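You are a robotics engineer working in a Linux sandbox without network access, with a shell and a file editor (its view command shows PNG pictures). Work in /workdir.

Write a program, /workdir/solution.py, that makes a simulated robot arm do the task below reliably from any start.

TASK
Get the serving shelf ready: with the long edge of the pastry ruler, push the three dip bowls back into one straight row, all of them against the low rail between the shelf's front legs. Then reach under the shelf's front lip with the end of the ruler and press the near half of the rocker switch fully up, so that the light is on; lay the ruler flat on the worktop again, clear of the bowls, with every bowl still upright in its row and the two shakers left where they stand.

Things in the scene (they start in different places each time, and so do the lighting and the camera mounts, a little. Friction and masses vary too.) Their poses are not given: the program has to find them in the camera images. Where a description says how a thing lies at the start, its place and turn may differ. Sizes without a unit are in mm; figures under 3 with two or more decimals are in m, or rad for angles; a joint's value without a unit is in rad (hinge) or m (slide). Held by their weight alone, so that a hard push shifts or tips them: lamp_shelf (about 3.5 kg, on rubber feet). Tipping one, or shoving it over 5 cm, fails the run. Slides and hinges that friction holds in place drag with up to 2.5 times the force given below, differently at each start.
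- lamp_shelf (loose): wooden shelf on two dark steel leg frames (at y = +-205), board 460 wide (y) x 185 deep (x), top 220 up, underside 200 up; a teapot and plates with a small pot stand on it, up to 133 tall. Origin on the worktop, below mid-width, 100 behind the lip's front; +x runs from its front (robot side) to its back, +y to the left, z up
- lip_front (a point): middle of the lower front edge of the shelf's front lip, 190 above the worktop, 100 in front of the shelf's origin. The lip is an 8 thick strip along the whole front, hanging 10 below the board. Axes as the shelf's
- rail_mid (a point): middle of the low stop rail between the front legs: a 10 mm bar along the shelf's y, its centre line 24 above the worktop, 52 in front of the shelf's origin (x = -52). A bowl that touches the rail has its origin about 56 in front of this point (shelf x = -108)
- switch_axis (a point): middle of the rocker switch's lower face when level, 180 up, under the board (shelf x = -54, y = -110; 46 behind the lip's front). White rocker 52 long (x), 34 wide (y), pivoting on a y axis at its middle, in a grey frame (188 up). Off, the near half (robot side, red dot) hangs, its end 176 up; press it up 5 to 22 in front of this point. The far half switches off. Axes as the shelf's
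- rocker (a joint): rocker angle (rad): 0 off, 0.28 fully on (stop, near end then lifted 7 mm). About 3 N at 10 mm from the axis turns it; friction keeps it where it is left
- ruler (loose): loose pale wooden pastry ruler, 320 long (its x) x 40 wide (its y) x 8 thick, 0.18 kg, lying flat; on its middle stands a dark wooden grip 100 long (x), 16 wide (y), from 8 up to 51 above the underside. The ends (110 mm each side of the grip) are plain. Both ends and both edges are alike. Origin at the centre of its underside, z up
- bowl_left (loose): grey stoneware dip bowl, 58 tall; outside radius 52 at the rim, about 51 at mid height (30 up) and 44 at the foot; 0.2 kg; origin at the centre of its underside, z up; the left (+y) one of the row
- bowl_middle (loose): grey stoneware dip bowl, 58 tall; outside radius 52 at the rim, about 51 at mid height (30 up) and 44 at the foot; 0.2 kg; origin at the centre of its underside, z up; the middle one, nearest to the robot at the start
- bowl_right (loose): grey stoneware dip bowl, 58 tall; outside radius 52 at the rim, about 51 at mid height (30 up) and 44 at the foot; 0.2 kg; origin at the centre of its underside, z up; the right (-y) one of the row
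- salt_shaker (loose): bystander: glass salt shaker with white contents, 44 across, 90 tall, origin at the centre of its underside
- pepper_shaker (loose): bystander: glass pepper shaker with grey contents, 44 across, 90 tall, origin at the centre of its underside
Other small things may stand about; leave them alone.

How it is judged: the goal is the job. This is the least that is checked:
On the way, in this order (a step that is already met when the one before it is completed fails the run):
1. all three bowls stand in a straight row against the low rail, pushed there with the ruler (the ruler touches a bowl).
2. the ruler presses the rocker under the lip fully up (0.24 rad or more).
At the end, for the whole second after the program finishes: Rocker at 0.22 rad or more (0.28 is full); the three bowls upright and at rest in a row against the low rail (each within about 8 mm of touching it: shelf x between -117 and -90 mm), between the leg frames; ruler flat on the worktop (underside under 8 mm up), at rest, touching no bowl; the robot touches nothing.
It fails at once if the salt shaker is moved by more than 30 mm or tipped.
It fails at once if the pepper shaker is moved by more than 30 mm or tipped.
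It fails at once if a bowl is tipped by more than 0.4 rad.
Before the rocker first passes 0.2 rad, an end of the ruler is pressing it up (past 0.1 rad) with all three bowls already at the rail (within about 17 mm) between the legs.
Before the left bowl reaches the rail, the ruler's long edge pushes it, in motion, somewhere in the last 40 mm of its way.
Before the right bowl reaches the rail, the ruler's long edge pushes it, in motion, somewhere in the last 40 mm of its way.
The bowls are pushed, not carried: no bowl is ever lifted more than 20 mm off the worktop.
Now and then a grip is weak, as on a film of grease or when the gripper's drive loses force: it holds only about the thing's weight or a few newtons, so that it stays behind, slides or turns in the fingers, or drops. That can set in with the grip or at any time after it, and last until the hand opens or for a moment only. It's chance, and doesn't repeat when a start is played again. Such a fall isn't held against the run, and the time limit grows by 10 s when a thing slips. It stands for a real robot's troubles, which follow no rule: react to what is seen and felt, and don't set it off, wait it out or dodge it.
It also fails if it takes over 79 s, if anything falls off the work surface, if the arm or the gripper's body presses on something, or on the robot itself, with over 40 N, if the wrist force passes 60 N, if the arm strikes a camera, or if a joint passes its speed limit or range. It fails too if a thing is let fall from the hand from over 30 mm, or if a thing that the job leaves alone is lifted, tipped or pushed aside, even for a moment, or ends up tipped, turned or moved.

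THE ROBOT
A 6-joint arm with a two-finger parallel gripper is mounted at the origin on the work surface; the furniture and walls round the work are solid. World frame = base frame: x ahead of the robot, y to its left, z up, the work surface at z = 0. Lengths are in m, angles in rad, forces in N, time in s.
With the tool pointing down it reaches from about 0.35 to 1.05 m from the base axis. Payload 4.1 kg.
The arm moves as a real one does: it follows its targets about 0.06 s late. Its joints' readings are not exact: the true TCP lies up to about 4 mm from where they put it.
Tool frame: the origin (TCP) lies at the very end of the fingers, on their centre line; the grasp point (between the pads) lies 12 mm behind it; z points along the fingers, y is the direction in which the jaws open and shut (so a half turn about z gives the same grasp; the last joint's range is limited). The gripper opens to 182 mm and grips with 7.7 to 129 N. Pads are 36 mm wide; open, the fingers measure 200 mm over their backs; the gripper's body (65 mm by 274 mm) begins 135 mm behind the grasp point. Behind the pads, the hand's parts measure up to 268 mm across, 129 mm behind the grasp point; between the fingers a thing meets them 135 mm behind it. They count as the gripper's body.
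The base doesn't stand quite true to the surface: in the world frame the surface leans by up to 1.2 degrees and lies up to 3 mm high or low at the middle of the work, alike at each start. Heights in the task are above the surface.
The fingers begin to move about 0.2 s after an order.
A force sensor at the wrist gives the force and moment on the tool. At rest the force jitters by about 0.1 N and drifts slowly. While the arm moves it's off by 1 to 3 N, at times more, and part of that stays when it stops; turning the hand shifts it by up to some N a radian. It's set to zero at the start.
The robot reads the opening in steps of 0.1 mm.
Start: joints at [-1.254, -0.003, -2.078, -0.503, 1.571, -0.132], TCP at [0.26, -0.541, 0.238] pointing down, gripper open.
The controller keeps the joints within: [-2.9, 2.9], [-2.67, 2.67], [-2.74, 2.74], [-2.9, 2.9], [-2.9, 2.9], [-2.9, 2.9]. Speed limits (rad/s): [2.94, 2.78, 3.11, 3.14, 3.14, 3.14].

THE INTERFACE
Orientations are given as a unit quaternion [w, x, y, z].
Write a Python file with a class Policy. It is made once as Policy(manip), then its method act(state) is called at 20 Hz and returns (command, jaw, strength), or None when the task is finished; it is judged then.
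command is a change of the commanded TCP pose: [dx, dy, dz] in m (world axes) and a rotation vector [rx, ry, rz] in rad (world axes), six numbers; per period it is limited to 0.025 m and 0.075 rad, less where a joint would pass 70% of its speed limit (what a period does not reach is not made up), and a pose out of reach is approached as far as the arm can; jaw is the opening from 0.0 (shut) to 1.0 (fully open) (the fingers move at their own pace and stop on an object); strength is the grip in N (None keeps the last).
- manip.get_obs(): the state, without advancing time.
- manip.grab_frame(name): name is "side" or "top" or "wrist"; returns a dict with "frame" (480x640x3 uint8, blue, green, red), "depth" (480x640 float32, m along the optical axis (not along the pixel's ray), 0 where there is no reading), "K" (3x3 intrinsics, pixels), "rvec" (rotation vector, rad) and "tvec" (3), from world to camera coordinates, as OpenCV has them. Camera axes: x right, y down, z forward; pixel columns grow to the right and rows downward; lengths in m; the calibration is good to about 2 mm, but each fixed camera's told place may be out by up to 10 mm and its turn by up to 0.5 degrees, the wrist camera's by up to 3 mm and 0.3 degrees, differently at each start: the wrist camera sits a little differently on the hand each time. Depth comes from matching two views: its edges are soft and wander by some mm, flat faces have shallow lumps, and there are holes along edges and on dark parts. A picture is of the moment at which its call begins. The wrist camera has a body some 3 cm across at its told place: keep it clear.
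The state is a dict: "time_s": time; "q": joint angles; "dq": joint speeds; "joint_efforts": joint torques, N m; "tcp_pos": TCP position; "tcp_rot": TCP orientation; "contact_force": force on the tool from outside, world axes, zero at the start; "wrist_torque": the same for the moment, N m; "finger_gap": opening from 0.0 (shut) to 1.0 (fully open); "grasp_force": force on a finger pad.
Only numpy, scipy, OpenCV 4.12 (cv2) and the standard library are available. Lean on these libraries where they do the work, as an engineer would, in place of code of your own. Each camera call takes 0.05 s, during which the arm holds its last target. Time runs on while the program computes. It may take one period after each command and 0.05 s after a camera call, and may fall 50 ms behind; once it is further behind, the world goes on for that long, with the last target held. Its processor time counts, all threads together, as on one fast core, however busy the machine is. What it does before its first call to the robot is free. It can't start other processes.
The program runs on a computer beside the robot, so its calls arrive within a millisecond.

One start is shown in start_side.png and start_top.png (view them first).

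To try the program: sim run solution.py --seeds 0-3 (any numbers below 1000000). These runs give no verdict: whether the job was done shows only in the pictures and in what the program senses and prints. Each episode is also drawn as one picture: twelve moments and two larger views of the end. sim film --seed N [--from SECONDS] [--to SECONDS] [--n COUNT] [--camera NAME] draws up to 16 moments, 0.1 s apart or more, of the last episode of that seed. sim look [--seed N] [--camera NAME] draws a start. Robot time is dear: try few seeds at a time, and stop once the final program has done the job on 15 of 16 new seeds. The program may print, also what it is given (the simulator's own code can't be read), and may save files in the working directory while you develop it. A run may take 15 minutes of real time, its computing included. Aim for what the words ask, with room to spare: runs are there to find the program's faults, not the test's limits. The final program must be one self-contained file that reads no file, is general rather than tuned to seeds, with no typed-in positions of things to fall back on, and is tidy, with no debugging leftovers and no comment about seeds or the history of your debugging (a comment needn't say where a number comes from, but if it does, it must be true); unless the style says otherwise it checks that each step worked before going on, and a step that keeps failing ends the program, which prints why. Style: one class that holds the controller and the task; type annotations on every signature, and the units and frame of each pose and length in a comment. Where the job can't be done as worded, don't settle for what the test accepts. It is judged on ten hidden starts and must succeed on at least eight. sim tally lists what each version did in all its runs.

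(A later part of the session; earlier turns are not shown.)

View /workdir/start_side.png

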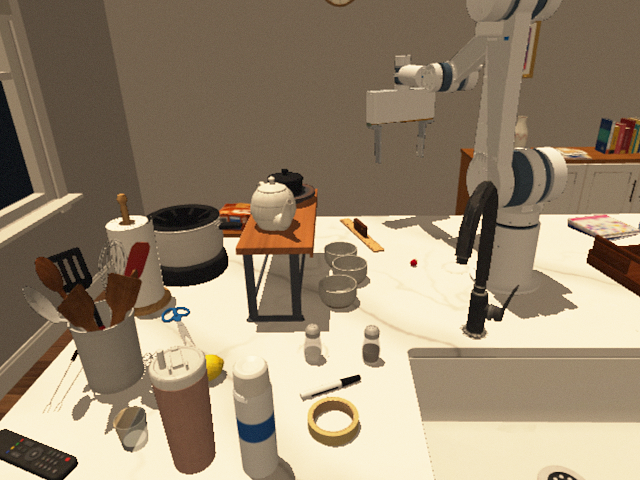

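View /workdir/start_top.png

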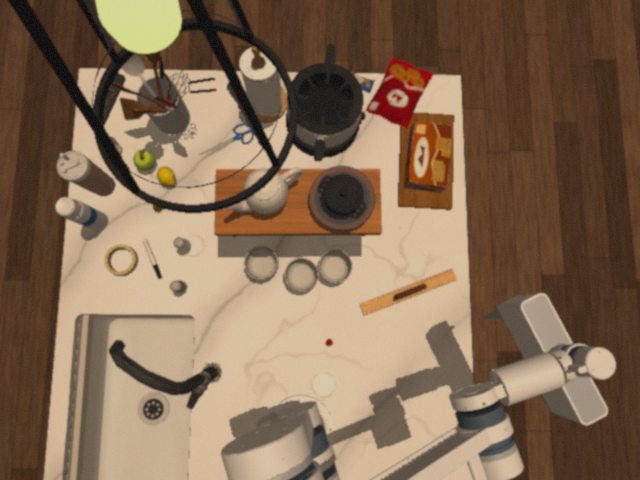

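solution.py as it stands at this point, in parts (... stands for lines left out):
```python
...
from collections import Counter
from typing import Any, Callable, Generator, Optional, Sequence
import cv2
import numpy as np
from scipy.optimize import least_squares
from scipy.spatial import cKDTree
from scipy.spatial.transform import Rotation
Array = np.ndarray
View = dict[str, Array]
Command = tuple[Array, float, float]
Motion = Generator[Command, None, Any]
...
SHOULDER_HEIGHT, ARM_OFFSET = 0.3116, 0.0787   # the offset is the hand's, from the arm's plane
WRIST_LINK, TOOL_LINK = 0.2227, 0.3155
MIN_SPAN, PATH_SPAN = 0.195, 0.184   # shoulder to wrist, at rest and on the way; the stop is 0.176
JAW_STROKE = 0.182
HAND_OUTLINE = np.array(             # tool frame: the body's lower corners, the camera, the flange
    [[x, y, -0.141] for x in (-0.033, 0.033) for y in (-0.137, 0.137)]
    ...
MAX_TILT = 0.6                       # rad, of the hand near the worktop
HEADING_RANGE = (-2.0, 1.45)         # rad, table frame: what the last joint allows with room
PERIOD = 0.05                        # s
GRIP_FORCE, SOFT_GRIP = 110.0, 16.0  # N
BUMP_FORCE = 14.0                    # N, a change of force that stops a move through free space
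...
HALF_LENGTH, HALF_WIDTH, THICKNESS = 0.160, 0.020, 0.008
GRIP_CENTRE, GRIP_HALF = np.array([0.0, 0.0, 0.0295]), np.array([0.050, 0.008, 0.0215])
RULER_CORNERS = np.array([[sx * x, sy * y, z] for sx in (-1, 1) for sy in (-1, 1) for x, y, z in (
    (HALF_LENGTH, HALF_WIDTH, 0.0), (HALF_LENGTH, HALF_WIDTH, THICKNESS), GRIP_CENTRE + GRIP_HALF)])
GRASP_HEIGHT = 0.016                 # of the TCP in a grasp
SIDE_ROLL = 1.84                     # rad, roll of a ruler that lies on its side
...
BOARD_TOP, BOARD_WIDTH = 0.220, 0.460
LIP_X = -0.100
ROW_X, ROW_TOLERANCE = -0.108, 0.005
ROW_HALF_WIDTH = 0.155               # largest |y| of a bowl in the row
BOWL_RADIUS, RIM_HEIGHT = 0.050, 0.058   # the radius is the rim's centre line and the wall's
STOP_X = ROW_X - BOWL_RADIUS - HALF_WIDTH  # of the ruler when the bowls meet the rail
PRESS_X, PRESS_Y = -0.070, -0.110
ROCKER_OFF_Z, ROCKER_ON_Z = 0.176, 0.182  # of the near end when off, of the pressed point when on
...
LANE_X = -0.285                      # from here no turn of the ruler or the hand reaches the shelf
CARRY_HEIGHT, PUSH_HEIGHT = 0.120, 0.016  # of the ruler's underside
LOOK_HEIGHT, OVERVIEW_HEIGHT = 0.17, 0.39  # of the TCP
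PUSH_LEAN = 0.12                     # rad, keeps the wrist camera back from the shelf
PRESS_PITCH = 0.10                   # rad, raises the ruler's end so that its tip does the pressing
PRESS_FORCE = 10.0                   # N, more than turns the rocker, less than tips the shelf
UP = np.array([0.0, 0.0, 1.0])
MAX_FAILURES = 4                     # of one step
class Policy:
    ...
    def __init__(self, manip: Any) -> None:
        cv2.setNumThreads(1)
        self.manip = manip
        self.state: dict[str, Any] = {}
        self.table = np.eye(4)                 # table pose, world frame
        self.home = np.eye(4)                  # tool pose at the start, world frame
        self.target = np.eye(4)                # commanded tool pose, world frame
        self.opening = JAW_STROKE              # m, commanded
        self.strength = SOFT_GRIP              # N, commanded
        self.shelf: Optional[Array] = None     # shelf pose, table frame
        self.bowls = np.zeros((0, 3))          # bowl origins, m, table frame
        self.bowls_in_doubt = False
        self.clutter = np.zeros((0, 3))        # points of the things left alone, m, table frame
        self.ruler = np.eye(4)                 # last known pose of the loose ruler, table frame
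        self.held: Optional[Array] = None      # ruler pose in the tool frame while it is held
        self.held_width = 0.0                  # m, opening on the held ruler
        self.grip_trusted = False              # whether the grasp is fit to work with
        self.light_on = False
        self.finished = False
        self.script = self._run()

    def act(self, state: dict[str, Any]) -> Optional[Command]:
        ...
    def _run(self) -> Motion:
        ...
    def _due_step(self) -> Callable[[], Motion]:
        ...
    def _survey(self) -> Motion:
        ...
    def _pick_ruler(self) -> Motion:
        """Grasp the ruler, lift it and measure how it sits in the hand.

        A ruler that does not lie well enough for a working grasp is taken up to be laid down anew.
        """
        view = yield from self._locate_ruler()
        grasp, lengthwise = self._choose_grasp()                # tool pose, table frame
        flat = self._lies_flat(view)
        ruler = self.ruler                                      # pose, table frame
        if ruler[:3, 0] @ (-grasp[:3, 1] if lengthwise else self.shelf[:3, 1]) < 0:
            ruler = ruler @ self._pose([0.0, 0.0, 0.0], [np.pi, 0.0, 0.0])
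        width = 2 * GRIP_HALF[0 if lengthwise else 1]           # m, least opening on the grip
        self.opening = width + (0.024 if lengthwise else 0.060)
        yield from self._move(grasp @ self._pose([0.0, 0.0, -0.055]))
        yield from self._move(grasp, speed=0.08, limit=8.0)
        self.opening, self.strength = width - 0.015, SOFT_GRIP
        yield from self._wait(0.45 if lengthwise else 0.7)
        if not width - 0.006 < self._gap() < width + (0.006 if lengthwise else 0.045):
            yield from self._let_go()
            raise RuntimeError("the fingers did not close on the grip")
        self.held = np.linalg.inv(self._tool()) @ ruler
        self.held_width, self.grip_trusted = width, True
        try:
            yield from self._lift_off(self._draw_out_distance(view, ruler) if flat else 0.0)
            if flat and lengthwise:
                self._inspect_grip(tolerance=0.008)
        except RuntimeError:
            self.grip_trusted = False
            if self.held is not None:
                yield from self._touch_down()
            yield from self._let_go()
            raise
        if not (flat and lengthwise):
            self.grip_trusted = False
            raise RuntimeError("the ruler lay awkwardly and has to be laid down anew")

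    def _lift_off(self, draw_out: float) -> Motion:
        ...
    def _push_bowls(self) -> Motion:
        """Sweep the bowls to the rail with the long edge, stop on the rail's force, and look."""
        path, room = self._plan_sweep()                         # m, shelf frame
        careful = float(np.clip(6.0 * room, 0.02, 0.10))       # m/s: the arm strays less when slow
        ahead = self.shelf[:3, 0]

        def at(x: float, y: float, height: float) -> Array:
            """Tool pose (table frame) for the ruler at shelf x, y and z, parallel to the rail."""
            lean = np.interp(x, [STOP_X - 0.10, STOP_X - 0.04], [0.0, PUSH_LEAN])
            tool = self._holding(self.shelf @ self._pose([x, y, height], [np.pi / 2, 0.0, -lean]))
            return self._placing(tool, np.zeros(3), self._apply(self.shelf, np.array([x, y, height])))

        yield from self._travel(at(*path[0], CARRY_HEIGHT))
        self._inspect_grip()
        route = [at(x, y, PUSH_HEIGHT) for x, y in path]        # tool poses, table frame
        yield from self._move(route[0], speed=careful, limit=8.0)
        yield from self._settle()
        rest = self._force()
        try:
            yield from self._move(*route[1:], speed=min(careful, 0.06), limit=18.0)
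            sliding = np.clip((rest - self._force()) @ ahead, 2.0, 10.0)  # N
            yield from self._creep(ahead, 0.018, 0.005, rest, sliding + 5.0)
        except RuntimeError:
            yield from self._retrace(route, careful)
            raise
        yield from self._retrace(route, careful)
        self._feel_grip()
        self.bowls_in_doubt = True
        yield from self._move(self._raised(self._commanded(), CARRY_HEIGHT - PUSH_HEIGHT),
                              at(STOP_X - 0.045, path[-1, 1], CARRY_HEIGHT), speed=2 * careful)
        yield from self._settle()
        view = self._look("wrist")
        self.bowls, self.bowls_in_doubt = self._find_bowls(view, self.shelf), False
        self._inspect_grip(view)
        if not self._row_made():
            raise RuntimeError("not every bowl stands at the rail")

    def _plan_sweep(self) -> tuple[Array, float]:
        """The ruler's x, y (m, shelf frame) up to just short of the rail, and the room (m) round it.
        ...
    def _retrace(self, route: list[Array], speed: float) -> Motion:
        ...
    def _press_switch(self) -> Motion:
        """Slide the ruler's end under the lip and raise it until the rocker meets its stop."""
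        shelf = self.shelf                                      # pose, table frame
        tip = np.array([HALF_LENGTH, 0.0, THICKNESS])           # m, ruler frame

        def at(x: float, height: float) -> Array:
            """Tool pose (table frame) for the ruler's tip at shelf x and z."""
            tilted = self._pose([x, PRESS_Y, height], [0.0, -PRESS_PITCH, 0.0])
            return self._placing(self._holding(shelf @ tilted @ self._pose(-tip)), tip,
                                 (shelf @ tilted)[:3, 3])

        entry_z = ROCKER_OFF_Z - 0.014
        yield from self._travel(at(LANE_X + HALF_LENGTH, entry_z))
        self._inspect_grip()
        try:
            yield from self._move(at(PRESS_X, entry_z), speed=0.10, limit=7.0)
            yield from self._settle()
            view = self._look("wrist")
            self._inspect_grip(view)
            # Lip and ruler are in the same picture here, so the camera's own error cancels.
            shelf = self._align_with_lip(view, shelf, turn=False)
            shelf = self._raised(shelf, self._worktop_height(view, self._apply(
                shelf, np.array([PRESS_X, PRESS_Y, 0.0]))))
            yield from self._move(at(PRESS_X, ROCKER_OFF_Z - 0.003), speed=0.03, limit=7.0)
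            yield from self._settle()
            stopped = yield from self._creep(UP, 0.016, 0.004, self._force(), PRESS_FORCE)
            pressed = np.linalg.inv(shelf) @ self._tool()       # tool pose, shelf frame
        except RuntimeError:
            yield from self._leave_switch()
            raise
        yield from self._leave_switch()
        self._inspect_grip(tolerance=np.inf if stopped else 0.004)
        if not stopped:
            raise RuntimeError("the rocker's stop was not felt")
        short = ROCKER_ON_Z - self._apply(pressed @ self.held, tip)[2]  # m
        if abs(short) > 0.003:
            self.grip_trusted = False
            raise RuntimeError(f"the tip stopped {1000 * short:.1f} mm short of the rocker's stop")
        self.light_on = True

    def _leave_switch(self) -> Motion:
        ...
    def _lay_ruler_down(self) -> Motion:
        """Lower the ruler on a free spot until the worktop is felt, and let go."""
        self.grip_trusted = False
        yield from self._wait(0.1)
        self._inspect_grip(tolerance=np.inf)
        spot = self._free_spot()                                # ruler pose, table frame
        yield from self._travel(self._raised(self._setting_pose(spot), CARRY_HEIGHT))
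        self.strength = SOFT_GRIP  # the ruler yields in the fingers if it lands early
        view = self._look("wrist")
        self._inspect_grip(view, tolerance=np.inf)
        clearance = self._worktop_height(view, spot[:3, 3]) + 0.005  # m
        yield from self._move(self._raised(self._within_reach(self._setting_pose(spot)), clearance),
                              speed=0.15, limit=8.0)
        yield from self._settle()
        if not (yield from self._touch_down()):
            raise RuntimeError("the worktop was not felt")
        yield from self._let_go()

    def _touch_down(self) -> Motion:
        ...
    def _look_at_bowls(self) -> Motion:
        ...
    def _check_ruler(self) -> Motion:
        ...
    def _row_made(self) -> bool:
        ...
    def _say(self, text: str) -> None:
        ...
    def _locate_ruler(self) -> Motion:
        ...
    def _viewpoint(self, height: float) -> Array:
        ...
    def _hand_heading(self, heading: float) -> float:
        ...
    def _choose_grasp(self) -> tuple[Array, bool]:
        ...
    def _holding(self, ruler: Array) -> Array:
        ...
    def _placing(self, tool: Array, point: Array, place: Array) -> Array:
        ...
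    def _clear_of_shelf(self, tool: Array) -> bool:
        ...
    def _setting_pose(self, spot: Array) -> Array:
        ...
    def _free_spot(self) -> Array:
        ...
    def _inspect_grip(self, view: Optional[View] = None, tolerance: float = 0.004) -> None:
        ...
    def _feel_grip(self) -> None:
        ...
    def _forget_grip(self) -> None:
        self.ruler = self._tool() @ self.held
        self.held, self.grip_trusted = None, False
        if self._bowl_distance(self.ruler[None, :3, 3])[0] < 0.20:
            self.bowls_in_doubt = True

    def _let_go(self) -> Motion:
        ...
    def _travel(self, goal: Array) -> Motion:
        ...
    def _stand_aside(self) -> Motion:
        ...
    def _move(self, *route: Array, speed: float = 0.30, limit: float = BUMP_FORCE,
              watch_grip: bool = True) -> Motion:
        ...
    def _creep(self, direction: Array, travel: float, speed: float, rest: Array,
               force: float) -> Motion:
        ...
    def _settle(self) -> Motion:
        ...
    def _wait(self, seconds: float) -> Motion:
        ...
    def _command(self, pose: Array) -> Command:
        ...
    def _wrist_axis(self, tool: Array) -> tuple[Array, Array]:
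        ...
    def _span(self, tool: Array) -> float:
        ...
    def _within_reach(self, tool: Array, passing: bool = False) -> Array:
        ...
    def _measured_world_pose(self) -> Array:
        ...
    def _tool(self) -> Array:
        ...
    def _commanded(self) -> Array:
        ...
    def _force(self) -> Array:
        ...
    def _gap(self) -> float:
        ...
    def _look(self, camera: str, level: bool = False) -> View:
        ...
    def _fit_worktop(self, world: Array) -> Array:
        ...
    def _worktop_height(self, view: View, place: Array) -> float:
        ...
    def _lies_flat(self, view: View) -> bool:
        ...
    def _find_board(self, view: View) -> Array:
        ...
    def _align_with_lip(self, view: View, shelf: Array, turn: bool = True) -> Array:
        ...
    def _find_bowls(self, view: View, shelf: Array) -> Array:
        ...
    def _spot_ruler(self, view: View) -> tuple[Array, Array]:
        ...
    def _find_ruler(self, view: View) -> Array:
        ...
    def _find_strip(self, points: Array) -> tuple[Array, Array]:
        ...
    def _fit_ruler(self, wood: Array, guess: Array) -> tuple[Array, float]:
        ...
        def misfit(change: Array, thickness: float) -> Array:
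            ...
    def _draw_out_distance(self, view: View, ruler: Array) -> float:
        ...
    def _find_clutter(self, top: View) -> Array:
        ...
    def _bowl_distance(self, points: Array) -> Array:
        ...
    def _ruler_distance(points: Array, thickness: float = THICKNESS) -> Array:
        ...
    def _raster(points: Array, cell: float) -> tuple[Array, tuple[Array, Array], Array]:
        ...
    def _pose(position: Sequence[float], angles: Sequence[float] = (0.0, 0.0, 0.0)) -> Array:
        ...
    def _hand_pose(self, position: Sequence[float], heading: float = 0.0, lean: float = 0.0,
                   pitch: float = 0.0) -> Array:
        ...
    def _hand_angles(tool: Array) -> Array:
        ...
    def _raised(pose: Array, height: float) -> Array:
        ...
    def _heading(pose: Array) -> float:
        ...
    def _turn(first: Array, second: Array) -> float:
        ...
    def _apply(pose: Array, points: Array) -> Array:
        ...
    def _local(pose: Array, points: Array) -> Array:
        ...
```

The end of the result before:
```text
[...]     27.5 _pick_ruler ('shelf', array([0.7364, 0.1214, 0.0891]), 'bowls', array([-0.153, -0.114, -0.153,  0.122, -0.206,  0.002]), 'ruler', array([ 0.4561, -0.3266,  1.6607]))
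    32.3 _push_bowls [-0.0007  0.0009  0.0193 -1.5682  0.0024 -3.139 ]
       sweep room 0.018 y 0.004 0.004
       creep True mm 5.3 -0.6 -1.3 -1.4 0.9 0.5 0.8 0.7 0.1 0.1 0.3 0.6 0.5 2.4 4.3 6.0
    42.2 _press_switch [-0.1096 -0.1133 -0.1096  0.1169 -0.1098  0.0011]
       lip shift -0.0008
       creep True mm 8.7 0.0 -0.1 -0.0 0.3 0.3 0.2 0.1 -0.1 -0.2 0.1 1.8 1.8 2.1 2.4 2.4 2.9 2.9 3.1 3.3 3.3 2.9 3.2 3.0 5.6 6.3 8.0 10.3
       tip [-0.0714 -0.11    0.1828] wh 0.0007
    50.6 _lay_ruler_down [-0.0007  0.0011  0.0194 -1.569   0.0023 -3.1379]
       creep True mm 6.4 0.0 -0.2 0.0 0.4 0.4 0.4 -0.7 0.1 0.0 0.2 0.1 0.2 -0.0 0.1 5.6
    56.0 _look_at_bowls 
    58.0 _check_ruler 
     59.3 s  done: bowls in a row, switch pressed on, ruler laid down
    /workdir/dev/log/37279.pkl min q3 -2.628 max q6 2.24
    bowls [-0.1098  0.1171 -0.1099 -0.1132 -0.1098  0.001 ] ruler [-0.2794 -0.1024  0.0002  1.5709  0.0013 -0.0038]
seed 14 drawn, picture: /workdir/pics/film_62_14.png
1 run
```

```bash
cd /workdir; python3 - <<'E'
s=open('solution.py').read()
def rep(a,b,n=1):
    global s
    assert s.count(a)==n,(s.count(a),a)
    s=s.replace(a,b)
rep('''        self.grip_trusted = False
        yield from self._wait(0.1)
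''','''        sound, self.grip_trusted = self.grip_trusted, False
        yield from self._wait(0.1)
''')
rep('''        self.strength = SOFT_GRIP  # the ruler yields in the fingers if it lands early
''','''        if sound:
            self.strength = SOFT_GRIP  # the ruler then yields in the fingers if it lands early
''')
rep("[0] < 0.20:","[0] < 0.25:")
rep('''            raise RuntimeError("not every bowl stands at the rail")
''','''            raise RuntimeError("not every bowl stands at the rail")
        gap = ROW_X - self._local(self.shelf, self.bowls)[:, 0].min()  # m
        self._say(f"bowls in a row, the farthest {1000 * gap:.1f} mm from the rail")
''')
rep('''        short = ROCKER_ON_Z - self._apply(pressed @ self.held, tip)[2]  # m
        if abs(short) > 0.003:
            self.grip_trusted = False
            raise RuntimeError(f"the tip stopped {1000 * short:.1f} mm short of the rocker's stop")
        self.light_on = True
''','''        height = self._apply(pressed @ self.held, tip)[2]       # m, shelf z
        if not ROCKER_ON_Z - 0.001 < height < ROCKER_ON_Z + 0.005:
            self.grip_trusted = False
            raise RuntimeError(f"the tip stopped {1000 * height:.1f} mm up, not at the rocker's stop")
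        self.light_on = True
        self._say(f"rocker pressed to its stop, {1000 * height:.1f} mm up")
''')
open('solution.py','w').write(s)
E
awk 'length>100' solution.py | wc -l; cat solution.py
```

```text
12
"""Line up three bowls with a pastry ruler, switch the shelf light on with it and lay it down.

The ruler's grip is held end to end: the long side of the hand then runs along the shelf while the
bowls are pushed, and the two pads, far apart, carry the moment of pressing with the ruler's end.

Lengths are in m, angles in rad, forces in N, times in s. A pose is a 4x4 matrix. Frames:
  world  the robot's base
  table  the world, levelled on the measured worktop (z is the height above it)
  shelf  on the worktop under the shelf's middle, x to its back, y to the left
  ruler  the centre of the ruler's underside, x along it, z up
  tool   the TCP, z along the fingers, y along the jaws' travel, x to the wrist camera's side
"""
from collections import Counter
from typing import Any, Callable, Generator, Optional, Sequence

import cv2
import numpy as np
from scipy.optimize import least_squares
from scipy.spatial import cKDTree
from scipy.spatial.transform import Rotation

Array = np.ndarray
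View = dict[str, Array]
Command = tuple[Array, float, float]
Motion = Generator[Command, None, Any]

# Arm and hand (m).
SHOULDER_HEIGHT, ARM_OFFSET = 0.3116, 0.0787   # the offset is the hand's, from the arm's plane
WRIST_LINK, TOOL_LINK = 0.2227, 0.3155
MIN_SPAN, PATH_SPAN = 0.195, 0.184   # shoulder to wrist, at rest and on the way; the stop is 0.176
JAW_STROKE = 0.182
HAND_OUTLINE = np.array(             # tool frame: the body's lower corners, the camera, the flange
    [[x, y, -0.141] for x in (-0.033, 0.033) for y in (-0.137, 0.137)]
    + [[0.09, 0.0, -0.23], [0.05, 0.06, -0.32], [0.05, -0.06, -0.32]])
MAX_TILT = 0.6                       # rad, of the hand near the worktop
HEADING_RANGE = (-2.0, 1.45)         # rad, table frame: what the last joint allows with room
PERIOD = 0.05                        # s
GRIP_FORCE, SOFT_GRIP = 110.0, 16.0  # N
BUMP_FORCE = 14.0                    # N, a change of force that stops a move through free space

# Ruler (m, ruler frame).
HALF_LENGTH, HALF_WIDTH, THICKNESS = 0.160, 0.020, 0.008
GRIP_CENTRE, GRIP_HALF = np.array([0.0, 0.0, 0.0295]), np.array([0.050, 0.008, 0.0215])
RULER_CORNERS = np.array([[sx * x, sy * y, z] for sx in (-1, 1) for sy in (-1, 1) for x, y, z in (
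    (HALF_LENGTH, HALF_WIDTH, 0.0), (HALF_LENGTH, HALF_WIDTH, THICKNESS), GRIP_CENTRE + GRIP_HALF)])
GRASP_HEIGHT = 0.016                 # of the TCP in a grasp
SIDE_ROLL = 1.84                     # rad, roll of a ruler that lies on its side

# Shelf and bowls (m, shelf frame).
BOARD_TOP, BOARD_WIDTH = 0.220, 0.460
LIP_X = -0.100
ROW_X, ROW_TOLERANCE = -0.108, 0.005
ROW_HALF_WIDTH = 0.155               # largest |y| of a bowl in the row
BOWL_RADIUS, RIM_HEIGHT = 0.050, 0.058   # the radius is the rim's centre line and the wall's
STOP_X = ROW_X - BOWL_RADIUS - HALF_WIDTH  # of the ruler when the bowls meet the rail
PRESS_X, PRESS_Y = -0.070, -0.110
ROCKER_OFF_Z, ROCKER_ON_Z = 0.176, 0.182  # of the near end when off, of the pressed point when on

# Paths (m; x in the shelf frame, heights above the worktop).
LANE_X = -0.285                      # from here no turn of the ruler or the hand reaches the shelf
CARRY_HEIGHT, PUSH_HEIGHT = 0.120, 0.016  # of the ruler's underside
LOOK_HEIGHT, OVERVIEW_HEIGHT = 0.17, 0.39  # of the TCP
PUSH_LEAN = 0.12                     # rad, keeps the wrist camera back from the shelf
PRESS_PITCH = 0.10                   # rad, raises the ruler's end so that its tip does the pressing
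PRESS_FORCE = 10.0                   # N, more than turns the rocker, less than tips the shelf

UP = np.array([0.0, 0.0, 1.0])
MAX_FAILURES = 4                     # of one step


class Policy:
    """Task and controller: generators that yield one command per control period.

    A step that goes wrong raises RuntimeError. What is known then decides the next step.
    """

    def __init__(self, manip: Any) -> None:
        cv2.setNumThreads(1)
        self.manip = manip
        self.state: dict[str, Any] = {}
        self.table = np.eye(4)                 # table pose, world frame
        self.home = np.eye(4)                  # tool pose at the start, world frame
        self.target = np.eye(4)                # commanded tool pose, world frame
        self.opening = JAW_STROKE              # m, commanded
        self.strength = SOFT_GRIP              # N, commanded
        self.shelf: Optional[Array] = None     # shelf pose, table frame
        self.bowls = np.zeros((0, 3))          # bowl origins, m, table frame
        self.bowls_in_doubt = False
        self.clutter = np.zeros((0, 3))        # points of the things left alone, m, table frame
        self.ruler = np.eye(4)                 # last known pose of the loose ruler, table frame
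        self.held: Optional[Array] = None      # ruler pose in the tool frame while it is held
        self.held_width = 0.0                  # m, opening on the held ruler
        self.grip_trusted = False              # whether the grasp is fit to work with
        self.light_on = False
        self.finished = False
        self.script = self._run()

    def act(self, state: dict[str, Any]) -> Optional[Command]:
        self.state = state
        return next(self.script, None)

    # ------------------------------------------------------------------ task

    def _run(self) -> Motion:
        """Do whichever step is due until the job is seen done or one step keeps failing."""
        self.home = self.target = self._measured_world_pose()
        failures: Counter[str] = Counter()
        while not self.finished:
            step = self._due_step()
            name = step.__name__.strip("_").replace("_", " ")
            try:
                yield from step()
            except RuntimeError as trouble:
                failures[name] += 1
                self._say(f"{name}: {trouble}")
                if failures[name] >= MAX_FAILURES:
                    self._say(f"giving up: '{name}' failed {MAX_FAILURES} times")
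                    return
        self._say("done: bowls in a row, switch pressed on, ruler laid down")

    def _due_step(self) -> Callable[[], Motion]:
        if self.shelf is None:
            return self._survey
        if self.held is None:
            if self.bowls_in_doubt:
                return self._look_at_bowls
            return self._check_ruler if self.light_on and self._row_made() else self._pick_ruler
        if self.grip_trusted and not self._row_made():
            return self._push_bowls
        if self.grip_trusted and not self.light_on:
            return self._press_switch
        return self._lay_ruler_down

    def _survey(self) -> Motion:
        """Find everything from above, then measure worktop, shelf and bowls from the wrist."""
        if self._turn(self.target, self.home) > 0.01:
            yield from self._stand_aside()
        top = self._look("top", level=True)
        ruler = self.table @ self._spot_ruler(top)[0]           # pose, world frame
        viewpoint = self._find_board(top) @ self._hand_pose([-0.21, 0.0, OVERVIEW_HEIGHT], lean=0.28)
        halfway = (self._tool()[:2, 3] + viewpoint[:2, 3]) / 2  # m, table frame
        yield from self._move(self._hand_pose([*halfway, OVERVIEW_HEIGHT],
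                                              heading=self._heading(self._tool()) / 2), viewpoint)
        yield from self._settle()
        view = self._look("wrist", level=True)
        shelf = self._align_with_lip(view, self._find_board(view))
        self.bowls = self._find_bowls(view, shelf)
        self.ruler = np.linalg.inv(self.table) @ ruler
        self.clutter = self._find_clutter(top)
        self.shelf = shelf

    def _pick_ruler(self) -> Motion:
        """Grasp the ruler, lift it and measure how it sits in the hand.

        A ruler that does not lie well enough for a working grasp is taken up to be laid down anew.
        """
        view = yield from self._locate_ruler()
        grasp, lengthwise = self._choose_grasp()                # tool pose, table frame
        flat = self._lies_flat(view)
        ruler = self.ruler                                      # pose, table frame
        if ruler[:3, 0] @ (-grasp[:3, 1] if lengthwise else self.shelf[:3, 1]) < 0:
            ruler = ruler @ self._pose([0.0, 0.0, 0.0], [np.pi, 0.0, 0.0])
        width = 2 * GRIP_HALF[0 if lengthwise else 1]           # m, least opening on the grip
        self.opening = width + (0.024 if lengthwise else 0.060)
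        yield from self._move(grasp @ self._pose([0.0, 0.0, -0.055]))
        yield from self._move(grasp, speed=0.08, limit=8.0)
        self.opening, self.strength = width - 0.015, SOFT_GRIP
        yield from self._wait(0.45 if lengthwise else 0.7)
        if not width - 0.006 < self._gap() < width + (0.006 if lengthwise else 0.045):
            yield from self._let_go()
            raise RuntimeError("the fingers did not close on the grip")
        self.held = np.linalg.inv(self._tool()) @ ruler
        self.held_width, self.grip_trusted = width, True
        try:
            yield from self._lift_off(self._draw_out_distance(view, ruler) if flat else 0.0)
            if flat and lengthwise:
                self._inspect_grip(tolerance=0.008)
        except RuntimeError:
            self.grip_trusted = False
            if self.held is not None:
                yield from self._touch_down()
            yield from self._let_go()
            raise
        if not (flat and lengthwise):
            self.grip_trusted = False
            raise RuntimeError("the ruler lay awkwardly and has to be laid down anew")

    def _lift_off(self, draw_out: float) -> Motion:
        """Draw the ruler along itself by draw_out (m), raise it a little and tighten the grip."""
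        pose = self._commanded()                                # table frame
        if draw_out:
            pose = self._raised(pose, 0.002)
            yield from self._move(pose)
            pose[:3, 3] += draw_out * (pose @ self.held)[:3, 0]
            yield from self._move(pose, speed=0.08, limit=8.0)
        yield from self._move(self._raised(pose, 0.012), speed=0.06)
        self.strength = GRIP_FORCE
        yield from self._wait(0.35)
        self._feel_grip()

    def _push_bowls(self) -> Motion:
        """Sweep the bowls to the rail with the long edge, stop on the rail's force, and look."""
        path, room = self._plan_sweep()                         # m, shelf frame
        careful = float(np.clip(6.0 * room, 0.02, 0.10))       # m/s: the arm strays less when slow
        ahead = self.shelf[:3, 0]

        def at(x: float, y: float, height: float) -> Array:
            """Tool pose (table frame) for the ruler at shelf x, y and z, parallel to the rail."""
            lean = np.interp(x, [STOP_X - 0.10, STOP_X - 0.04], [0.0, PUSH_LEAN])
            tool = self._holding(self.shelf @ self._pose([x, y, height], [np.pi / 2, 0.0, -lean]))
            return self._placing(tool, np.zeros(3), self._apply(self.shelf, np.array([x, y, height])))

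        yield from self._travel(at(*path[0], CARRY_HEIGHT))
        self._inspect_grip()
        route = [at(x, y, PUSH_HEIGHT) for x, y in path]        # tool poses, table frame
        yield from self._move(route[0], speed=careful, limit=8.0)
        yield from self._settle()
        rest = self._force()
        try:
            yield from self._move(*route[1:], speed=min(careful, 0.06), limit=18.0)
            sliding = np.clip((rest - self._force()) @ ahead, 2.0, 10.0)  # N
            yield from self._creep(ahead, 0.018, 0.005, rest, sliding + 5.0)
        except RuntimeError:
            yield from self._retrace(route, careful)
            raise
        yield from self._retrace(route, careful)
        self._feel_grip()
        self.bowls_in_doubt = True
        yield from self._move(self._raised(self._commanded(), CARRY_HEIGHT - PUSH_HEIGHT),
                              at(STOP_X - 0.045, path[-1, 1], CARRY_HEIGHT), speed=2 * careful)
        yield from self._settle()
        view = self._look("wrist")
        self.bowls, self.bowls_in_doubt = self._find_bowls(view, self.shelf), False
        self._inspect_grip(view)
        if not self._row_made():
            raise RuntimeError("not every bowl stands at the rail")
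        gap = ROW_X - self._local(self.shelf, self.bowls)[:, 0].min()  # m
        self._say(f"bowls in a row, the farthest {1000 * gap:.1f} mm from the rail")

    def _plan_sweep(self) -> tuple[Array, float]:
        """The ruler's x, y (m, shelf frame) up to just short of the rail, and the room (m) round it.

        It keeps to the middle of the row, and gives way sideways until it is past what stands near.
        """
        bowls = self._local(self.shelf, self.bowls)             # m, shelf frame
        things = self._local(self.shelf, self.clutter)          # m, shelf frame
        things = things[(things[:, 2] > PUSH_HEIGHT - 0.004) & (things[:, 0] < STOP_X + 0.025)]
        middle = (bowls[:, 1].min() + bowls[:, 1].max()) / 2    # m, shelf y
        ys = middle + np.array(sorted(np.arange(-0.07, 0.071, 0.002), key=abs))
        swell = 0.002                                           # m, of things in the top view
        beside = np.maximum(np.abs(things[:, 1] - ys[:, None]) - HALF_LENGTH + swell, 0.0)  # m
        near_x = STOP_X - 0.009                                 # m, shelf x
        touch_xs = bowls[:, 0] - BOWL_RADIUS - HALF_WIDTH       # m, where it meets each bowl
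        # Pairs (m): the room to keep, and how far a bowl's centre may then lie past the ruler's end.
        for room, past in ((0.018, -0.010), (0.013, -0.005), (0.009, 0.003), (0.006, 0.010),
                           (0.003, 0.018), (0.001, 0.018)):
            start = min(touch_xs.min(), near_x) - max(room + 0.002, 0.005)  # m, shelf x
            xs = np.linspace(start, near_x, 20)
            behind = np.maximum(xs[:, None] - HALF_WIDTH - things[:, 0] + swell, 0.0)  # m
            free = np.array([np.hypot(row, beside).min(axis=1, initial=room) >= room for row in behind])
            path = np.c_[xs, ys[free.argmax(axis=1)]]
            missed = np.abs(path[:, 1:] - bowls[:, 1]) > HALF_LENGTH + past
            if free.any(axis=1).all() and not np.any(missed & (xs[:, None] > touch_xs)):
                return path, room
        raise RuntimeError("something stands in the ruler's way to the bowls")

    def _retrace(self, route: list[Array], speed: float) -> Motion:
        """Go a little way back along the sweep's tool poses (table frame) at speed (m/s)."""
        back = [(self._commanded() - pose)[:3, 3] @ self.shelf[:3, 0] for pose in route]  # m
        poses = [pose for pose, distance in zip(route, back) if 0.0 < distance < 0.026]
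        yield from self._move(*poses[::-1], speed=speed, limit=25.0, watch_grip=False)

    def _press_switch(self) -> Motion:
        """Slide the ruler's end under the lip and raise it until the rocker meets its stop."""
        shelf = self.shelf                                      # pose, table frame
< truncated lines 277-732 >
...ws the bare worktop nearest a place (m)."""
        points = view["points"][np.abs(view["points"][:, 2]) < 0.010]
        points = points[self._bowl_distance(points) > 0.01]
        if len(points) < 100:
            raise RuntimeError("the worktop is not seen")
        nearest = np.argsort(np.linalg.norm(points[:, :2] - place[:2], axis=1))[:len(points) // 3]
        return float(np.median(points[nearest, 2]))

    def _lies_flat(self, view: View) -> bool:
        """Whether the loose ruler, as measured in a view, lies flat on the worktop."""
        height = self.ruler[2, 3] - self._worktop_height(view, self.ruler[:3, 3])  # m
        return bool(self.ruler[2, 2] > np.cos(0.06) and abs(height) < 0.004)

    def _find_board(self, view: View) -> Array:
        """Shelf pose (table frame) from the outline of its board."""
        points = view["points"]
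        board = points[view["wood"] & (np.abs(points[:, 2] - BOARD_TOP) < 0.008)]
        if len(board) < 500:
            raise RuntimeError("the shelf is not seen")
        grid, cells, _ = self._raster(board, 0.005)
        labels = cv2.connectedComponents(cv2.dilate(grid.astype(np.uint8), np.ones((11, 11))))[1]
        board = board[labels[cells] == np.bincount(labels[cells]).argmax()]
        angle = np.radians(cv2.minAreaRect(board[:, :2].astype(np.float32))[2])
        frame = self._pose([0, 0, 0], [(angle + np.pi / 4) % (np.pi / 2) - np.pi / 4, 0, 0])
        low, high = np.percentile(self._local(frame, board), [0.1, 99.9], axis=0)
        if abs(high[1] - low[1] - BOARD_WIDTH) > 0.06:
            raise RuntimeError("the shelf's board is not seen whole")
        return frame @ self._pose([low[0] - LIP_X, (low[1] + high[1]) / 2, 0.0])

    def _align_with_lip(self, view: View, shelf: Array, turn: bool = True) -> Array:
        """Shelf pose (table frame) corrected in x, and in heading if turn, by the lip's face."""
        points = self._local(shelf, view["points"][view["wood"]])   # m, shelf frame
        face = points[(np.abs(points[:, 0] - LIP_X) < 0.015) & (np.abs(points[:, 1]) < 0.21)
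                      & (points[:, 2] > 0.196) & (points[:, 2] < 0.212)]
        if len(face) < 50:
            raise RuntimeError("the shelf's lip is not seen")
        if not turn:
            return shelf @ self._pose([np.median(face[:, 0]) - LIP_X, 0.0, 0.0])
        slope, x = least_squares(lambda line: np.polyval(line, face[:, 1]) - face[:, 0],
                                 [0.0, LIP_X], loss="soft_l1", f_scale=0.001).x
        return shelf @ self._pose([x, 0, 0], [-np.arctan(slope), 0, 0]) @ self._pose([-LIP_X, 0, 0])

    def _find_bowls(self, view: View, shelf: Array) -> Array:
        """Origins (m, table frame) of the three upright bowls, from their rims."""
        points = self._local(shelf, view["points"][~view["wood"]])  # m, shelf frame
        rims = points[(np.abs(points[:, 2] - RIM_HEIGHT) < 0.008) & (np.abs(points[:, 1]) < 0.26)
                      & (points[:, 0] > -0.38) & (points[:, 0] < -0.04)][:, :2]
        if len(rims) < 100:
            raise RuntimeError("no bowl is seen")
        cell = 0.003                                            # m
        grid, _, corner = self._raster(rims, cell)
        radius = np.hypot(*np.mgrid[-20:21, -20:21]) * cell
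        ring = (np.abs(radius - BOWL_RADIUS) < cell).astype(np.float32)
        votes = cv2.filter2D(grid, -1, ring / ring.sum(), borderType=cv2.BORDER_CONSTANT)
        bowls = []
        for _ in range(3):
            _, score, _, peak = cv2.minMaxLoc(votes)
            if score < 0.2:
                raise RuntimeError(f"only {len(bowls)} upright bowls are seen")
            cv2.circle(votes, peak, round(0.09 / cell), 0.0, -1)
            guess = corner + cell * np.array(peak[::-1])
            rim = rims[np.abs(np.linalg.norm(rims - guess, axis=1) - BOWL_RADIUS) < 0.007]
            fit = least_squares(lambda centre: np.linalg.norm(rim - centre, axis=1) - BOWL_RADIUS,
                                guess, loss="soft_l1", f_scale=0.001)
            bowls.append([*fit.x, 0.0])
        return self._apply(shelf, np.array(bowls))

    def _spot_ruler(self, view: View) -> tuple[Array, Array]:
        """Rough pose of the loose ruler, taken as not rolled, and its points (m), table frame."""
        points = view["points"][view["wood"]]
        points = points[(points[:, 2] > 0.003) & (points[:, 2] < 0.14)
                        & (np.linalg.norm(points[:, :2], axis=1) < 0.95)]
        strip, local = self._find_strip(points)
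        ends = local[(np.abs(local[:, 0]) > 0.085) & (np.abs(local[:, 1]) < 0.025)]
        if len(ends) < 30:
            raise RuntimeError("the ruler's ends are not seen")
        line = least_squares(lambda line: np.polyval(line, ends[:, 0]) - ends[:, 2],
                             [0.0, np.median(ends[:, 2])], loss="cauchy", f_scale=0.003).x
        off_axis = np.hypot(local[:, 1], local[:, 2] - np.polyval(line, local[:, 0]))  # m
        grip = local[(off_axis > 0.025) & (np.abs(local[:, 0]) < 0.11)]
        middle = np.median(grip[:, 0]) if len(grip) > 20 else 0.0  # m, along the strip
        origin = [middle, np.median(ends[:, 1]), np.polyval(line, middle) - THICKNESS]
        return strip @ self._pose(origin, [0.0, -np.arctan(line[0]), 0.0]), self._apply(strip, local)

    def _find_ruler(self, view: View) -> Array:
        """Pose (table frame) of the loose ruler in a close view, upright or on either side."""
        rough, points = self._spot_ruler(view)
        fits = []
        for roll in (0.0, SIDE_ROLL, -SIDE_ROLL):
            sunk = HALF_WIDTH - THICKNESS if roll else 0.0      # m: an edge is then uppermost
            fits.append(self._fit_ruler(points, rough @ self._pose(-sunk * UP, [0.0, 0.0, roll])))
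            if fits[-1][1] > 0.85:
                break
        pose, share = max(fits, key=lambda fit: fit[1])
        if share < 0.6:
            raise RuntimeError("nothing seen has the ruler's shape")
        return pose

    def _find_strip(self, points: Array) -> tuple[Array, Array]:
        """Pose (table frame) of the ruler-sized strip among points (m, table frame), seen in plan.

        Also returns the points round it (m, in its own frame).
        """
        if len(points) < 100:
            raise RuntimeError("the ruler is not seen")
        cell = 0.006                                            # m
        grid, cells, corner = self._raster(points, cell)
        wide = cv2.morphologyEx(grid, cv2.MORPH_CLOSE, np.ones((7, 7)))
        wide = cv2.morphologyEx(wide, cv2.MORPH_OPEN, np.ones((13, 13)))
        wide = cv2.dilate(wide, np.ones((5, 5)))
        grid[wide > 0] = 0.0
        xs, ys = np.mgrid[-30:31, -30:31] * cell
        best_score, strip = 0.0, np.eye(4)
        for heading in np.arange(0.0, np.pi, np.pi / 45):
            along = np.abs(xs * np.cos(heading) + ys * np.sin(heading))
            across = np.abs(ys * np.cos(heading) - xs * np.sin(heading))
            inside = (along < HALF_LENGTH) & (across < HALF_WIDTH)
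            flanks = (along < HALF_LENGTH) & (along > 0.06) & (across > 0.03) & (across < 0.06)
            kernel = (inside.astype(np.float32) - flanks) / np.float32(inside.sum())
            _, score, _, peak = cv2.minMaxLoc(
                cv2.filter2D(grid, -1, kernel, borderType=cv2.BORDER_CONSTANT))
            if score > best_score:
                centre = corner + cell * np.array(peak[::-1])
                best_score, strip = score, self._pose([*centre, 0.0], [heading, 0.0, 0.0])
        if best_score < 0.25:
            raise RuntimeError("the ruler is not seen")
        local = self._local(strip, points[wide[cells] == 0])
        return strip, local[(np.abs(local[:, 0]) < 0.2) & (np.abs(local[:, 1]) < 0.06)]

    def _fit_ruler(self, wood: Array, guess: Array) -> tuple[Array, float]:
        """Ruler pose fitted to wooden points (m) from a guess, all in the table frame.

        Also returns the share of the points that lie on it, 0 if they do not span enough of it.
        """
        if len(wood) < 100:
            return guess, 0.0
        sample = self._local(guess, wood[::len(wood) // 1200 + 1])   # m, frame of the guess

        def misfit(change: Array, thickness: float) -> Array:
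            local = self._local(self._pose(change[:3], change[3:]), sample)
            return self._ruler_distance(local, thickness)

        # An upright plate is first taken as thick, so that its top cannot pass for its underside.
        change = np.zeros(6)
        for scale, thickness in ((0.004, 0.08 if guess[2, 2] > 0.5 else THICKNESS),
                                 (0.001, THICKNESS)):           # m
            change = least_squares(misfit, change, args=(thickness,), loss="cauchy", f_scale=scale,
                                   max_nfev=20, x_scale=[1, 1, 1, 8, 8, 40], ftol=1e-4).x
        pose = guess @ self._pose(change[:3], change[3:])
        local = self._local(pose, wood)                         # m, ruler frame
        distance = self._ruler_distance(local)                  # m
        hidden = self._ruler_distance(local - 0.003 * pose[2, :3]) > np.abs(distance) + 0.002
        on_ruler = local[(np.abs(distance) < 0.003) & ~hidden]  # a lower face cannot be seen
        grip = on_ruler[on_ruler[:, 2] > 0.02, 0]               # m, ruler x
        if len(grip) < 15 or np.ptp(grip) < 0.06 or np.ptp(on_ruler[:, 0]) < 0.2:
            return pose, 0.0
        if np.ptp(grip) > 0.09:  # soft depth edges leave the fit some play: centre it on the grip
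            pose = pose @ self._pose([np.percentile(grip, [2, 98]).mean(), 0.0, 0.0])
        return pose, len(on_ruler) / len(wood)

    def _draw_out_distance(self, view: View, ruler: Array) -> float:
        """Shift (m, along ruler x) that frees the ruler's ends from anything lying over them."""
        local = self._local(ruler, view["points"])              # m, ruler frame
        over = local[(local[:, 2] > THICKNESS + 0.005) & (local[:, 2] < 0.045)
                     & (np.abs(local[:, 1]) < HALF_WIDTH + 0.002)]
        edges = np.arange(GRIP_HALF[0] + 0.012, HALF_LENGTH + 0.005, 0.01)  # m, of slices of an end
        for side in (1.0, -1.0):
            covered = edges[:-1][np.histogram(side * over[:, 0], edges)[0] > 25]
            if len(covered):
                return float(side * (covered[0] - HALF_LENGTH - 0.02))
        return 0.0

    def _find_clutter(self, top: View) -> Array:
        """Points (m, table frame) of the top view that are not bare worktop, ruler, bowl or robot.

        The view is first shifted to match the bowls as the wrist camera has measured them.
        """
        points = top["points"]
        points = points[(np.abs(points[:, 2]) > 0.009) & (points[:, 2] < 0.18)
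                        & (np.linalg.norm(points[:, :2], axis=1) < 1.0)]
        grid, cells, _ = self._raster(points, 0.005)
        points = points[(cv2.blur(grid, (3, 3))[cells] > 0.4)
                        & (self._ruler_distance(self._local(self.ruler, points)) > 0.03)]
        rims = points[(points[:, 2] > 0.025) & (points[:, 2] < RIM_HEIGHT + 0.008)]
        rims = rims[self._bowl_distance(rims) < 0.035]
        if len(rims) > 50:
            shift = least_squares(lambda shift: self._bowl_distance(rims[:, :2] + shift), [0.0, 0.0],
                                  loss="cauchy", f_scale=0.004).x
            points[:, :2] += shift
        return points[(self._bowl_distance(points) > 0.02) | (points[:, 2] > RIM_HEIGHT + 0.008)]

    def _bowl_distance(self, points: Array) -> Array:
        """Distance in plan (m) of points (m, table frame) outside the nearest bowl's rim."""
        offsets = points[:, None, :2] - self.bowls[:, :2]
        return np.linalg.norm(offsets, axis=2).min(axis=1) - BOWL_RADIUS

    # ------------------------------------------------------------------ geometry

    @staticmethod
    def _ruler_distance(points: Array, thickness: float = THICKNESS) -> Array:
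        """Signed distance (m) of points (m, ruler frame) from a ruler with a plate so thick (m)."""
        plate = ((THICKNESS - thickness / 2) * UP, np.array([HALF_LENGTH, HALF_WIDTH, thickness / 2]))
        distances = []
        for centre, half in (plate, (GRIP_CENTRE, GRIP_HALF)):
            excess = np.abs(points - centre) - half
            distances.append(np.linalg.norm(np.maximum(excess, 0.0), axis=1)
                             + np.minimum(excess.max(axis=1), 0.0))
        return np.minimum(*distances)

    @staticmethod
    def _raster(points: Array, cell: float) -> tuple[Array, tuple[Array, Array], Array]:
        """Plan view of points (m): occupancy grid, each point's cell, and x, y (m) of cell 0, 0."""
        corner = points[:, :2].min(axis=0) - 0.06
        rows, columns = np.round((points[:, :2] - corner) / cell).astype(int).T
        border = round(0.06 / cell)
        grid = np.zeros((rows.max() + border, columns.max() + border), np.float32)
        grid[rows, columns] = 1.0
        return grid, (rows, columns), corner

    @staticmethod
    def _pose(position: Sequence[float], angles: Sequence[float] = (0.0, 0.0, 0.0)) -> Array:
        """Pose from a position (m) and turns (rad) about z, the new y and the new x."""
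        pose = np.eye(4)
        pose[:3, :3] = Rotation.from_euler("ZYX", angles).as_matrix()
        pose[:3, 3] = position
        return pose

    def _hand_pose(self, position: Sequence[float], heading: float = 0.0, lean: float = 0.0,
                   pitch: float = 0.0) -> Array:
        """Tool pose pointing down at a position (m); lean (rad) swings the tips along heading."""
        return self._pose(position, [heading, -lean, np.pi + pitch])

    @staticmethod
    def _hand_angles(tool: Array) -> Array:
        """Heading, lean and pitch (rad) of a tool pose: the inverse of _hand_pose."""
        angles = Rotation.from_matrix(tool[:3, :3] * [1.0, -1.0, -1.0]).as_euler("ZYX")
        return angles * [1.0, -1.0, 1.0]

    @staticmethod
    def _raised(pose: Array, height: float) -> Array:
        """A pose (table frame) moved up by height (m)."""
        raised = pose.copy()
        raised[2, 3] += height
        return raised

    @staticmethod
    def _heading(pose: Array) -> float:
        """Direction (rad) of a pose's x axis about the vertical."""
        return float(np.arctan2(pose[1, 0], pose[0, 0]))

    @staticmethod
    def _turn(first: Array, second: Array) -> float:
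        """Angle (rad) between the orientations of two poses."""
        return float(Rotation.from_matrix(first[:3, :3].T @ second[:3, :3]).magnitude())

    @staticmethod
    def _apply(pose: Array, points: Array) -> Array:
        """Points (m) of a pose's own frame, in its parent frame."""
        return points @ pose[:3, :3].T + pose[:3, 3]

    @staticmethod
    def _local(pose: Array, points: Array) -> Array:
        """Points (m) of a pose's parent frame, in its own frame."""
        return (points - pose[:3, 3]) @ pose[:3, :3]
```

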